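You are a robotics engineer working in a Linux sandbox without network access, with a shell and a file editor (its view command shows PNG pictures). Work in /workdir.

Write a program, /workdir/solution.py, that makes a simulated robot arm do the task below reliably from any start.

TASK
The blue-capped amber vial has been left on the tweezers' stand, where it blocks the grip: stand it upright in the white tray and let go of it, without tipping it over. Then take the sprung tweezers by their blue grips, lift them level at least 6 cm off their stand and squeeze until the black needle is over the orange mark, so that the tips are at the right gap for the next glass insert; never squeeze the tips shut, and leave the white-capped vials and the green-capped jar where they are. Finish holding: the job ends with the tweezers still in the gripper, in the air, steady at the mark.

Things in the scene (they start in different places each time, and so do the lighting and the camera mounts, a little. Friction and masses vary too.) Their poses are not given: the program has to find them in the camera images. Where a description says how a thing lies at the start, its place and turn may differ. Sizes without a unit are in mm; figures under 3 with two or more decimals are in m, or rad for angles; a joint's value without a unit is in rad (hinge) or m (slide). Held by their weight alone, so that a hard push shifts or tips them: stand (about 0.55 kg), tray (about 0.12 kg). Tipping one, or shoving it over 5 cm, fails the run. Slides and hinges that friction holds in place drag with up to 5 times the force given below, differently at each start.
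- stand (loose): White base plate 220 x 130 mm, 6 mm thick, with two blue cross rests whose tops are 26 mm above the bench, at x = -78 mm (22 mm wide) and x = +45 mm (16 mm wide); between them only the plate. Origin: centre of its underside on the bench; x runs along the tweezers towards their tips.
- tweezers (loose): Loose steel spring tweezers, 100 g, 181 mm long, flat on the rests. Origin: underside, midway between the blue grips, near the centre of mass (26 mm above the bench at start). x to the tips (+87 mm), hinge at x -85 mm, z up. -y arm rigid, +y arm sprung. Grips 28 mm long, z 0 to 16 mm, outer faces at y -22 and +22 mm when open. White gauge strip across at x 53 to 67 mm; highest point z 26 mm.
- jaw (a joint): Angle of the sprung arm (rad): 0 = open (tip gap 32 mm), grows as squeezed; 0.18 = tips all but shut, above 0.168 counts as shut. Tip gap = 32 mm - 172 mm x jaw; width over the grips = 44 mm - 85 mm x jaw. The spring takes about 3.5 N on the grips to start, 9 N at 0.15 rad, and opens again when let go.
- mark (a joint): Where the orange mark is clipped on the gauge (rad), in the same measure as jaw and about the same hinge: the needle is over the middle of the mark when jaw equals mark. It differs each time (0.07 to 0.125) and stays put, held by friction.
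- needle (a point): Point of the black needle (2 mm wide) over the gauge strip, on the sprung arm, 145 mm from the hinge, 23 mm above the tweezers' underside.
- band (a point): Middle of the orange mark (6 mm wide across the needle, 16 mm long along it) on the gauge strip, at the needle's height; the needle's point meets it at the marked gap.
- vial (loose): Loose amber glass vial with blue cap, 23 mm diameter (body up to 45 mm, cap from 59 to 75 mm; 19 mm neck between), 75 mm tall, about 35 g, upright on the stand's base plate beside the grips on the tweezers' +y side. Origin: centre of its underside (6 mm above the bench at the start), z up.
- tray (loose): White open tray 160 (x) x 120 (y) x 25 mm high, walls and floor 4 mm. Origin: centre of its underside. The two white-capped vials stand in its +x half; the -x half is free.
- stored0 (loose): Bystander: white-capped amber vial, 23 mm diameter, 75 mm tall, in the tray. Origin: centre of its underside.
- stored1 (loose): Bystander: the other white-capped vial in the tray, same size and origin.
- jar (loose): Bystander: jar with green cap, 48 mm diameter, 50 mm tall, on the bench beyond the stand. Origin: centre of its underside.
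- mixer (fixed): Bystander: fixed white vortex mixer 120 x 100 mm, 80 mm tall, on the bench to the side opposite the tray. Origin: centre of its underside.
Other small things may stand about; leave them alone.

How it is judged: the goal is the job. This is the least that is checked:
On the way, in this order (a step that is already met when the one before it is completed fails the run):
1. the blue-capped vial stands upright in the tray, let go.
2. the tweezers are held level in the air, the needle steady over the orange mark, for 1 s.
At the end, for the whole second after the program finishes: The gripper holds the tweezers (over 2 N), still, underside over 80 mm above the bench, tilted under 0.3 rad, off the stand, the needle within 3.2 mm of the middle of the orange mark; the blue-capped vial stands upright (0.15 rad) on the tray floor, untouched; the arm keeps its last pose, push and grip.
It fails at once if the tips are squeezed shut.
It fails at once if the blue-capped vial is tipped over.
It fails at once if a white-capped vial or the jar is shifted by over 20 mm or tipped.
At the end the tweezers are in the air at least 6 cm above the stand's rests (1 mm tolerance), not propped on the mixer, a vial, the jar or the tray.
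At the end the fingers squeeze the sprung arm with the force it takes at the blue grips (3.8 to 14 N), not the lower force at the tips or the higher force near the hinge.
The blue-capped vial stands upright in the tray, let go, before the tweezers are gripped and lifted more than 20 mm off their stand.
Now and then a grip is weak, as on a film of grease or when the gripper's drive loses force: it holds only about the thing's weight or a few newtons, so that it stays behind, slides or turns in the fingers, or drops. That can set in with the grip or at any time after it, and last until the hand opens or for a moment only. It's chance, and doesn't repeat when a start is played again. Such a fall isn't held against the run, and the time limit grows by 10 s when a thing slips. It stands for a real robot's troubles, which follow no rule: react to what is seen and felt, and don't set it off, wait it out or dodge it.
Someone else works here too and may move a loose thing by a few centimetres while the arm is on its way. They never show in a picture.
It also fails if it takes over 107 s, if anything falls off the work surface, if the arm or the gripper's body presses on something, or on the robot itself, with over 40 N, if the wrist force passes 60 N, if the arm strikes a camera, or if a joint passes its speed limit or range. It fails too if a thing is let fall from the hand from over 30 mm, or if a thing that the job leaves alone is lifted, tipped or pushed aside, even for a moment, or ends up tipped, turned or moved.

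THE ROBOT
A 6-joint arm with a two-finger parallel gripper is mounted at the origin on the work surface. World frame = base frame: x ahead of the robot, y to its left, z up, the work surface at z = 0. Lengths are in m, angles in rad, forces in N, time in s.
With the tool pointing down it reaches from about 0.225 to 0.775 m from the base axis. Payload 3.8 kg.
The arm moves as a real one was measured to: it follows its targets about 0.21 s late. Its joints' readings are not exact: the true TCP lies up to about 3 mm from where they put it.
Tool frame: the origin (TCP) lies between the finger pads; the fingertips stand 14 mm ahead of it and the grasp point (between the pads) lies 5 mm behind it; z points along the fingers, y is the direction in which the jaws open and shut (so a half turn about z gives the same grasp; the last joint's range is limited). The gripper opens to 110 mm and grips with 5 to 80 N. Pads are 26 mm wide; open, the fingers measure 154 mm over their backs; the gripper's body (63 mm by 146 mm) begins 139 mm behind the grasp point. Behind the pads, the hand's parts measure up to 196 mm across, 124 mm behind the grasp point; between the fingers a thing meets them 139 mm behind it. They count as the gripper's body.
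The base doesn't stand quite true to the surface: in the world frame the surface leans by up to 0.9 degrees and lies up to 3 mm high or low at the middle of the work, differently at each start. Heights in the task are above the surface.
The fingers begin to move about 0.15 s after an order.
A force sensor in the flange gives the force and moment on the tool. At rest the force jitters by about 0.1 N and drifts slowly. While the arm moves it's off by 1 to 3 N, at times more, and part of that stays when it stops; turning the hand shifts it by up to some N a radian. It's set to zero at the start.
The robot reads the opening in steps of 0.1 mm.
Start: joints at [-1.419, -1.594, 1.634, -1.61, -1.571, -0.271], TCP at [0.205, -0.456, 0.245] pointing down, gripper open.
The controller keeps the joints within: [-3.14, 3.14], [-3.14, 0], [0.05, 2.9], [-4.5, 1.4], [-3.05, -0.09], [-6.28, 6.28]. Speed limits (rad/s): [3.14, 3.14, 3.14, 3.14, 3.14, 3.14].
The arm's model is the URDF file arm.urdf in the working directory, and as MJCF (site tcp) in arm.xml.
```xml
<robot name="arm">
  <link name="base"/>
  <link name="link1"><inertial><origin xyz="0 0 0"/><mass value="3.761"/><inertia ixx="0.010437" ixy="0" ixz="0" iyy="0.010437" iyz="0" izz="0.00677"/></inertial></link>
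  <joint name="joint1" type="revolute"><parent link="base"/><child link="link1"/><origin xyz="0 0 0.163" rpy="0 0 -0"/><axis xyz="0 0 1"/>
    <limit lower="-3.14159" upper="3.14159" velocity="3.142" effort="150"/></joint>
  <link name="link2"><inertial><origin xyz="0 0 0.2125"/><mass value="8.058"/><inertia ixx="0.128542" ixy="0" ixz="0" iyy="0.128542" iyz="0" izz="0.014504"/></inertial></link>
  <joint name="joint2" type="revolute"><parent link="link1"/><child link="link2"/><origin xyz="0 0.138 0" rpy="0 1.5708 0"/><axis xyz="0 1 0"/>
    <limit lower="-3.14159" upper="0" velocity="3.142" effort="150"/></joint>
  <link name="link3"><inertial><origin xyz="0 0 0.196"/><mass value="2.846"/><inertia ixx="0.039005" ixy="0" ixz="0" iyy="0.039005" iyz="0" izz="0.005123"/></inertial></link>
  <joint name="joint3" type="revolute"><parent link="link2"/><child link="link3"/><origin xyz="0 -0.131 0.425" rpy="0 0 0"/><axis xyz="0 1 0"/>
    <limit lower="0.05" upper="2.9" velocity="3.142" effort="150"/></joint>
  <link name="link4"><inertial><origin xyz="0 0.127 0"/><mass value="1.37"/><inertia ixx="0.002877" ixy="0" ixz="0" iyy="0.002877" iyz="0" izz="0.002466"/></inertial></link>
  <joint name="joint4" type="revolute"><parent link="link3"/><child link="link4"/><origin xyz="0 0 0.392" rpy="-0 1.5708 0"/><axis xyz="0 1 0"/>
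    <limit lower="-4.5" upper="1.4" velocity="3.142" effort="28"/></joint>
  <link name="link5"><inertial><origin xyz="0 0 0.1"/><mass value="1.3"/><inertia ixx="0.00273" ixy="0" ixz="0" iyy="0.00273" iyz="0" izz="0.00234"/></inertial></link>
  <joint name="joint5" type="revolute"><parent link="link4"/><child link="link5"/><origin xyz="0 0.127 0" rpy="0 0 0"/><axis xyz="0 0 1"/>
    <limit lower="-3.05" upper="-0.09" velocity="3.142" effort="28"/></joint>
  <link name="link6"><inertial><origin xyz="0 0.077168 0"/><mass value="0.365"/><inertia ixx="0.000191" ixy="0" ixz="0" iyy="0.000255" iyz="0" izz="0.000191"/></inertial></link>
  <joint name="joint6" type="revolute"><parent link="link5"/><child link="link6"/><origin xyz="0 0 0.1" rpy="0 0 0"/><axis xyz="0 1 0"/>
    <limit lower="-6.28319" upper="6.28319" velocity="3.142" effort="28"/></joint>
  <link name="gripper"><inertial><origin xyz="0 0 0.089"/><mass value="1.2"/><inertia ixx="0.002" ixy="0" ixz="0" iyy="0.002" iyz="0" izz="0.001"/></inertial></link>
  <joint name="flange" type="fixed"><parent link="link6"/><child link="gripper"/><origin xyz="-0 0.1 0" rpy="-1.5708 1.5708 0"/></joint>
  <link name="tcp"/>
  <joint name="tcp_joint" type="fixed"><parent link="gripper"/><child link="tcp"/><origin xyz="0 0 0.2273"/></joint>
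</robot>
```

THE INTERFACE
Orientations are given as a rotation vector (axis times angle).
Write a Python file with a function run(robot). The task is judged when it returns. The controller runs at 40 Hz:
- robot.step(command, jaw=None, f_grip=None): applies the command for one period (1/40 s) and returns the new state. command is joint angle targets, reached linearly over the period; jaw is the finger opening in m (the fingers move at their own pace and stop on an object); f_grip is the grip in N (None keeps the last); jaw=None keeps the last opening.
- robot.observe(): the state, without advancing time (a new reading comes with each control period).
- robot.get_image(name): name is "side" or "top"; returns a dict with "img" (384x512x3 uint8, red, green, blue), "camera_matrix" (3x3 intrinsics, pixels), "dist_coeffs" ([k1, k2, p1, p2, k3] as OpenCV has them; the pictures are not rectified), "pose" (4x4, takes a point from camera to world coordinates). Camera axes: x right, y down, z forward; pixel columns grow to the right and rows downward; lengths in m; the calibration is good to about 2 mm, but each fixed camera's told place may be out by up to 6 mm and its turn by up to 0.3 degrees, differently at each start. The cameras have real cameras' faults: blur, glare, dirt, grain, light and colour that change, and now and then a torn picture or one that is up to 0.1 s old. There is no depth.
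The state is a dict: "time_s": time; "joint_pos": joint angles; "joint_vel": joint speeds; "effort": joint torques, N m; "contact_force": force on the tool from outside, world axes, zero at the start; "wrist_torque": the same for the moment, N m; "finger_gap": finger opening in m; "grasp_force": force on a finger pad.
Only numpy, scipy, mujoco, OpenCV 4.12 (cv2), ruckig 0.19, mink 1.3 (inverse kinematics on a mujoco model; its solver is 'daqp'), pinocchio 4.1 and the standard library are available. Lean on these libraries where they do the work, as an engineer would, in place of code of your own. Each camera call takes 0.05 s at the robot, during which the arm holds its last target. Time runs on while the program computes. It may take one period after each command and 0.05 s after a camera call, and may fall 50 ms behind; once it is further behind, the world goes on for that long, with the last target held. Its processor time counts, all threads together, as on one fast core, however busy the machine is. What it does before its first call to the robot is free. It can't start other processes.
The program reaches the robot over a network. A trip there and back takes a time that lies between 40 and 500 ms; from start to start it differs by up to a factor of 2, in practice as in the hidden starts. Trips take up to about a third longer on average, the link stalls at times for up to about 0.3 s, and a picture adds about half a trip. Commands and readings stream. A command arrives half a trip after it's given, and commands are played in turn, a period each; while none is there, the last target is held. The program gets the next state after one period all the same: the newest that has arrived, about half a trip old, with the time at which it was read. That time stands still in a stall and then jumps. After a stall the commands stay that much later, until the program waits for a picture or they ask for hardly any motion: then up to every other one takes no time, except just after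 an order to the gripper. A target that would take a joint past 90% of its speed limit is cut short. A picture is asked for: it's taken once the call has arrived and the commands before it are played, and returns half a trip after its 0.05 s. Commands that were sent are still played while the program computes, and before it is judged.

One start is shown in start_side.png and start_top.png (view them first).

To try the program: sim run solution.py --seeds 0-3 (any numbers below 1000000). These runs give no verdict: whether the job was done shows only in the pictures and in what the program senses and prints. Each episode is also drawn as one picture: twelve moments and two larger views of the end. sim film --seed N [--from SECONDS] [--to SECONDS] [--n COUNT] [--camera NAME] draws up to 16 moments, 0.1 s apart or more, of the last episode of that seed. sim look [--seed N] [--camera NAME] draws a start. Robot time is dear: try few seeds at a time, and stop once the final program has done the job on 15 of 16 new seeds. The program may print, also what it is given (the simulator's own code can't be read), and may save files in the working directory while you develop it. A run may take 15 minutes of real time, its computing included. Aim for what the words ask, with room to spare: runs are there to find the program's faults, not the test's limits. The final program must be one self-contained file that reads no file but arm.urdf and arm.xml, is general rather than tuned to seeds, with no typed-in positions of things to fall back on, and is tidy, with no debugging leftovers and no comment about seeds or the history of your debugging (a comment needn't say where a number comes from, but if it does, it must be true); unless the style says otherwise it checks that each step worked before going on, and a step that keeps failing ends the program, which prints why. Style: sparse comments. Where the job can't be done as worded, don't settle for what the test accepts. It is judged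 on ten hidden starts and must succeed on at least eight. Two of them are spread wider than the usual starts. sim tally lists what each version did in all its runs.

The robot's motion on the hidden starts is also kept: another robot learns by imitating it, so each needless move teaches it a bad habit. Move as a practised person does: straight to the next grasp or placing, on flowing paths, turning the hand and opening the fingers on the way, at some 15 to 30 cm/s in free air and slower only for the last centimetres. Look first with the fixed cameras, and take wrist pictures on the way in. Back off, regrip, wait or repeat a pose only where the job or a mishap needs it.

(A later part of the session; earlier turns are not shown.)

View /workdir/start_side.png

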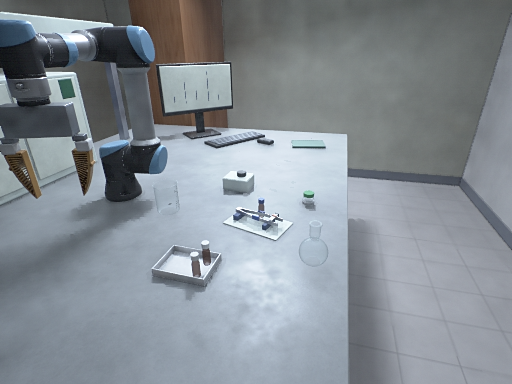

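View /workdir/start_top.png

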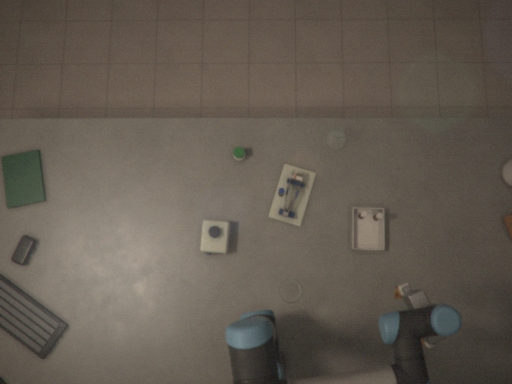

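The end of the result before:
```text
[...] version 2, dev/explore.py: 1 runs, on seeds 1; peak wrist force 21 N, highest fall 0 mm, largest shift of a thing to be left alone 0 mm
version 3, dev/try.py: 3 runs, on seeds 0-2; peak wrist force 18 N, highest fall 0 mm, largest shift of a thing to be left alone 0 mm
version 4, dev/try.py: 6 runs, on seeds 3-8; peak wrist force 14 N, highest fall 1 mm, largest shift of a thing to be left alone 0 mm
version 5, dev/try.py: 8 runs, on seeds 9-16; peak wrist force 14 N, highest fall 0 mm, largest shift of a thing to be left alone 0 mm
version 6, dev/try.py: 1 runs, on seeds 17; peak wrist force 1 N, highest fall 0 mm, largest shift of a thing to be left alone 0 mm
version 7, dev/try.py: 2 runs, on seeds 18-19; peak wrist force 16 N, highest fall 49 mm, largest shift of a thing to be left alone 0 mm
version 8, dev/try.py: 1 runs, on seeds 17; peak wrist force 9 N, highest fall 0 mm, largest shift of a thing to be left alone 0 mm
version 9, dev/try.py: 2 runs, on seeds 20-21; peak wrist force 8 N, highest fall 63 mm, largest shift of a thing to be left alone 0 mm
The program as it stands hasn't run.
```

```bash
cd /workdir && sed -n 294,540p solution.py
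```

```bash
cd /workdir && time sim run solution.py --seeds 100-103
```

```text
            break
    return patches, dict(zip(free, np.sqrt(np.diag(np.linalg.inv(H)))))


# ---------------------------------------------------------------- coarse search

def frame(x, y):
    return np.vstack([np.linspace((-.8 * x, s * y), (.8 * x, s * y), 5) for s in (-1, 1)]
                     + [np.linspace((s * x, -.7 * y), (s * x, .7 * y), 3) for s in (-1, 1)])


def mirrored(points):
    return np.vstack([points, points * np.array([1, -1])])


BOTH, TOP, SIDE = ('top', 'side'), ('top',), ('side',)
ARMS = np.vstack([np.linspace((-60, 10), (-25, 15), 3), np.linspace((22, 18), (30, 18), 2), [(79, 17.5)]])
# Probes: cameras, cue, height (mm), weight, points where the cue is strong, points where it is not.
PROBES = {
    'stand': [(BOTH, 'blue', 22, 2, mirrored([(-78, 22), (-78, 15), (45, 27), (45, 9)]),
               mirrored([(-45, 30), (85, 30)])),
              (TOP, 'bright', 6, 1, frame(102, 57), frame(118, 73))],
    'tray': [(TOP, 'bright', 25, 1, frame(78, 58), frame(90, 70)),
             (TOP, 'bright', 4, .5, frame(40, 30) - (20, 0), frame(90, 70)),
             (BOTH, 'amber', 22, 3, mirrored([(40, 22), (40, 32), (50, 22), (50, 32)]),
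              mirrored([(-10, 25), (100, 25)]))],
    'mixer': [(TOP, 'bright', 90, 1, ring(36, 12), ring(10, 6))],
    'vial': [(BOTH, 'blue', 69, 2, ring(5, 4), ring(20, 8)), (SIDE, 'amber', 42, 1, ring(4, 4), ring(22, 6))],
    'tweezers': [(BOTH, 'blue', 13, 1.5, mirrored(np.linspace((-9, 20), (9, 20), 3)),
                  mirrored([(-28, 20), (26, 20), (0, 32)])),
                 (BOTH, 'amber', 22, 1, np.linspace((57, 4), (63, 4), 2), [(60, -12), (60, 20), (78, 4)]),
                 (TOP, 'bright', 10, 1, mirrored(np.vstack([ARMS + (0, 7), ARMS - (0, 7)])), mirrored(ARMS))]}


def search(views, scene, kind, centre, reach, yaws, cell, ignore=(), avoid=()):
    """Best (pose, score) of a kind of thing standing at centre's height, within reach of centre."""
    pad = int(max(np.hypot(*np.vstack(p[4:]).T).max() for p in PROBES[kind]) * MM / cell) + 2
    nx, ny = (np.multiply(reach, (1, 1)) / cell).astype(int)
    grid = np.stack(np.meshgrid(*(np.arange(-n - pad, n + pad + 1) * cell for n in (nx, ny)), 0, indexing='ij'), -1)
    grid = grid[:, :, 0] + centre[:3]
    usable = {}
    for view in views:
        shift = scene[view.name][:2]
        usable[view.name] = view.free(shift)
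        for v, label in (s for n in ignore for _, g in groups(n, scene, view) for s in g):
            if abs(ROUGH[label, 1]) > .1:
                fill(usable[view.name], view.project(v, shift), 0)
    layers = []
    for cameras, cue, height, weight, strong, weak in PROBES[kind]:
        layer = np.zeros(grid.shape[:2], np.float32)
        for view in (v for v in views if v.name in cameras):
            uv = view.project(grid + (0, 0, height * MM), scene[view.name][:2]).astype(np.float32)
            layer += cv2.remap(view.cues[cue] * usable[view.name], uv, None, cv2.INTER_LINEAR)
        layers += [(layer * (weight / len(strong)), strong), (layer * (-weight / len(weak)), weak)]
    base = np.zeros((2 * nx + 1, 2 * ny + 1), np.float32)
    for point in avoid:
        base -= np.linalg.norm(grid[pad:-pad, pad:-pad, :2] - point[:2], axis=2) < .12
    best, pose = -np.inf, None
    for yaw in yaws:
        R = np.array([[np.cos(yaw), np.sin(yaw)], [-np.sin(yaw), np.cos(yaw)]]) * MM / cell
        score = base.copy()
        for layer, points in layers:
            for i, j in (np.round(points @ R).astype(int) + pad).tolist():
                score += layer[i:i + 2 * nx + 1, j:j + 2 * ny + 1]
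        i, j = np.unravel_index(score.argmax(), score.shape)
        if score[i, j] > best:
            best, pose = score[i, j], np.r_[grid[i + pad, j + pad], yaw, 0, 0]
    return pose, best


def align(view, scene, marker, paint):
    """Whole-pixel shift that lays the drawn fingers or wrist cap on their colour in the picture."""
    cue = view.cues['blue' if ROUGH[LABEL[paint], 1] > 0 else 'amber']
    mask = np.zeros_like(view.hidden)
    for v, label in (s for _, g in groups(marker, scene, view) for s in g):
        if label == LABEL[paint]:
            fill(mask, view.project(v), 1)
    if not mask.any():
        return
    rim = cv2.dilate(mask, np.ones((5, 5), np.uint8)) - mask
    x, y, w, h = cv2.boundingRect(mask | rim)
    template = (mask / mask.sum() - rim / rim.sum()).astype(np.float32)[y:y + h, x:x + w]
    match = cv2.matchTemplate(np.pad(cue, 5)[y:y + h + 10, x:x + w + 10], template, cv2.TM_CCORR)
    scene[view.name][:2] = np.subtract(cv2.minMaxLoc(match)[3], 5)


# ---------------------------------------------------------------- scene

WORK_AREA = np.array([.55, 0, 0]), (.26, .55)
ALL_ROUND = np.arange(-np.pi, np.pi, .1)
NEARBY_TURNS = np.arange(-.4, .41, .05)
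FLAT = (.008, .008, .003, .1, .008, .008)
ASKEW = (.008, .008, .008, .1, .15, .04)
UPRIGHT = (.008, .008, .002, 0, 0, 0)
MARK_RANGE = .07, .125


def shifts(spread):
    return {name: (spread, spread, 0) for name in BOTH}


def upright(patches):
    """The vial's cap shows at its standing height in every picture that has most of it in sight."""
    return shows(patches, 'cap') and all(tint > .07 for tint in tints(patches, 'cap', pixels=15))


class Scene(dict):
    """Poses (x, y, z, yaw, pitch, roll), the gauge (jaw, mark) and each camera's (pixel shift, blur)."""

    def __init__(self):
        super().__init__(top=np.array([0, 0, 1.25]), side=np.array([0, 0, .7]), gauge=np.zeros(2))
        self.readings, self.registered = [], set()

    def local(self, name, point):
        return (point[:3] - self[name][:3]) @ turn(self[name])

    def support(self, point, margin=0., rests=True):
        """Height of the highest of bench, tray floor, plate and rests within margin of a point."""
        x, y, _ = self.local('stand', point)
        if rests and abs(y) < .034 + margin and (abs(x + .078) < .011 + margin or abs(x - .045) < .008 + margin):
            return self['stand'][2] + REST_TOP
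        if abs(x) < .11 + margin and abs(y) < .065 + margin:
            return self['stand'][2] + PLATE_TOP
        return self['tray'][2] + TRAY_FLOOR if self.in_tray(point) else self['stand'][2]

    def in_tray(self, point):
        return np.all(abs(self.local('tray', point)[:2]) < (.07, .05))

    def tray_spot(self):
        return self['tray'][:3] + turn(self['tray']) @ (-35 * MM, 0, TRAY_FLOOR)

    def mark(self):
        marks, spreads = np.array(self.readings).T
        return np.clip(np.average(marks, weights=spreads ** -2), *MARK_RANGE)

    def register(self, views):
        """Corrects each camera's calibration by what it sees of the arm."""
        for view in views:
            marker, paint = ('wrist', 'wrist') if view.name == 'top' else ('hand', 'finger')
            before = self[view.name].copy()
            if view.name not in self.registered:
                align(view, self, marker, paint)
            if shows(fit([view], self, {view.name: (1, 1, 0)}, [marker], [marker])[0], paint, .2):
                self.registered.add(view.name)
            else:
                self[view.name] = before

    def seek_vial(self, views, centre, reach, others):
        self['vial'], _ = search(views, self, 'vial', centre, reach, [0], .002 if np.max(reach) < .2 else .004, others)
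        self['vial'][2] = self.support(self['vial'], rests=False)

    def seek_tweezers(self, views, others, dropped=False):
        """Returns whether they lie on the rests; if dropped or hard to see there, they are sought all around."""
        stand = self['stand']

        def seek(height, reach, swing):
            yaws = stand[3] + np.arange(-swing, swing, .04)
            return search(views, self, 'tweezers', stand[:3] + (0, 0, height), reach, yaws, .002, others)

        found = [seek(REST_TOP, .05, .5)]
        if dropped or found[0][1] < .2:
            wider = [seek(height, .09, 1.6) for height in (REST_TOP, 16 * MM, PLATE_TOP)]
            found += [(pose, score / 1.15) for pose, score in wider]
        best = np.argmax([score for _, score in found])
        self['tweezers'] = found[best][0]
        return best == 0 and not dropped

    def read_gauge(self, views, doubt, things):
        self['gauge'][:] = 0, np.mean(MARK_RANGE)
        patches, spread = fit(views, self, {**doubt, 'stand': FLAT, 'gauge': (0, .02), **shifts(.4)}, things, things)
        if shows(patches, 'mark'):
            self.readings.append((self['gauge'][1], spread['gauge', 1]))
        return patches

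    def survey(self, views):
        self.readings.clear()
        self['stand'], stand = search(views[:1], self, 'stand', *WORK_AREA, ALL_ROUND, .008)
        fit(views, self, {'stand': (.01, .01, .002, .1, 0, 0), **shifts(1.3)}, ['stand'], ['stand'])
        taken = [self['stand'], views[0].tcp[0]]
        taken.append(search(views, self, 'mixer', *WORK_AREA, [0], .007, avoid=taken)[0])
        rough, _ = search(views, self, 'tray', *WORK_AREA, ALL_ROUND, .007, ['hand'], avoid=taken)
        self['tray'], tray = search(views, self, 'tray', rough, .07, ALL_ROUND, .003, ['hand'])
        self.seek_vial(views, self['stand'][:3] + (0, 0, PLATE_TOP), .14, ['stand'])
        self.seek_tweezers(views, ['stand', 'vial'])
        patches = self.read_gauge(views, {'vial': UPRIGHT, 'tweezers': FLAT}, ['stand', 'vial', 'tweezers'])
        return stand > .15 and tray > .25 and upright(patches)

    def see_stand(self, views):
        """Finds the stand again; the tweezers are taken to have gone along with it."""
        yaw, tweezers = self['stand'][3], self.local('stand', self['tweezers'])
        self['stand'], score = search(views, self, 'stand', self['stand'], .07, yaw + NEARBY_TURNS, .004, ['hand'])
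        fit(views, self, {'stand': FLAT}, ['stand'], ['stand', 'hand'], 3)
        self['tweezers'][:3] = self['stand'][:3] + turn(self['stand']) @ tweezers
        self['tweezers'][3] += self['stand'][3] - yaw
        return score > .1

    def see_vial_on_stand(self, views):
        others = ['hand', 'stand', 'tweezers']
        if not self.see_stand(views):
            return False
        self.seek_vial(views, self['stand'][:3] + (0, 0, PLATE_TOP), .14, others)
        doubt = {'vial': UPRIGHT, 'stand': FLAT, **shifts(.4)}
        return upright(fit(views, self, doubt, ['vial', 'hand', 'stand'], others + ['vial'], 4)[0])

    def see_vial(self, views, centre, reach):
        others = ['hand', 'stand', 'tweezers']
        self.seek_vial(views, centre, reach, others)
        return upright(fit(views, self, {'vial': UPRIGHT}, ['vial'], others + ['tray', 'vial'])[0])

    def see_tray(self, views):
        others, yaws = ['hand', 'vial'], self['tray'][3] + NEARBY_TURNS
        self['tray'], score = search(views, self, 'tray', self['tray'], .07, yaws, .003, others)
        fit(views, self, {'tray': (.005, .005, .003, .05, 0, 0)}, ['tray'], others + ['tray'], 4)
        return score > .2

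    def see_held_vial(self, views):
        fit(views, self, {'vial': (.003, .002, .008, 0, .1, .03)}, ['vial'], ['tray', 'hand', 'vial'], 8)

    def see_vial_in_tray(self, views):
        if not self.see_vial(views, self.tray_spot(), .06):
            return False
        return self.in_tray(self['vial']) or self.see_tray(views) and self.in_tray(self['vial'])

    def see_tweezers(self, views, dropped):
        things = ['hand', 'stand', 'tweezers']
        if not self.see_stand(views):
            return False
        if self.seek_tweezers(views, ['hand', 'stand'], dropped):
            patches = self.read_gauge(views, {'tweezers': FLAT}, things)
        else:
            self['gauge'][0] = 0
            patches, _ = fit(views, self, {'tweezers': ASKEW}, ['tweezers'], things, 10)
        return shows(patches, 'grip') and len(self.readings) > 0

    def see_held_tweezers(self, views, jaw):
        """Finds how the tweezers lie in the fingers and reads the needle; False if the mark doesn't show."""
        self['gauge'][:] = jaw, self.mark()
        things = ['stand', 'tweezers', 'hand']
        side = Patch(views[1], self, ['tweezers'], things, margin=14)
        slips = [np.array([0, 0, -drop, 0, pitch, 0]) for drop in (0, .011, .022) for pitch in (0, -.2, .2, -.4, .4)]
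        scores = [side.contrast({**self, 'tweezers': self['tweezers'] + slip}) for slip in slips]
        if max(scores) > 1.5 * scores[0]:
            self['tweezers'] += slips[np.argmax(scores)]
        fit(views, self, {'tweezers': (.003, .003, .01, .04, .2, .02)}, ['tweezers'], things, 8)
        doubt = {'tweezers': (.002, .002, .002, .02, .02, .01), 'gauge': (.01, .01)}
        return shows(fit(views, self, doubt, ['tweezers'], things, 4)[0], 'mark', .1)
```

```text
seed 100: ran (25.55 s, 0.87 s of it while the program computed)
  peaks (forces smoothed over 0.04 s; joint_speed as a share of its limit): {'wrist_N': 12.27, 'joint_speed': 0.23}
  printed:
    Holding the tweezers 110 mm above the bench, pitched -0.03 rad, with 6.9 N; the needle is +0.1 mm from the mark at 0.099 rad.
seed 101: ran (27.3 s, 0.82 s of it while the program computed)
  peaks (forces smoothed over 0.04 s; joint_speed as a share of its limit): {'wrist_N': 10.86, 'joint_speed': 0.26}
  printed:
    Holding the tweezers 111 mm above the bench, pitched -0.01 rad, with 7.1 N; the needle is -1.0 mm from the mark at 0.106 rad.
seed 102: ran (23.17 s, 0.74 s of it while the program computed)
  peaks (forces smoothed over 0.04 s; joint_speed as a share of its limit): {'wrist_N': 8.29, 'joint_speed': 0.22}
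  printed:
    Holding the tweezers 111 mm above the bench, pitched -0.02 rad, with 6.4 N; the needle is +0.1 mm from the mark at 0.082 rad.
seed 103: ran (27.39 s, 0.77 s of it while the program computed)
  peaks (forces smoothed over 0.04 s; joint_speed as a share of its limit): {'wrist_N': 16.02, 'joint_speed': 0.21}
  printed:
    Holding the tweezers 105 mm above the bench, pitched +0.01 rad, with 6.6 N; the needle is -0.0 mm from the mark at 0.093 rad.
seed 100 drawn, picture: /workdir/pics/film_30_100.png
seed 101 drawn, picture: /workdir/pics/film_30_101.png
seed 102 drawn, picture: /workdir/pics/film_30_102.png
seed 103 drawn, picture: /workdir/pics/film_30_103.png
4 run

real	0m57.633s
user	0m0.056s
sys	0m0.020s
```

View /workdir/pics/film_30_100.png

View /workdir/pics/film_30_101.png

View /workdir/pics/film_30_102.png

View /workdir/pics/film_30_103.png

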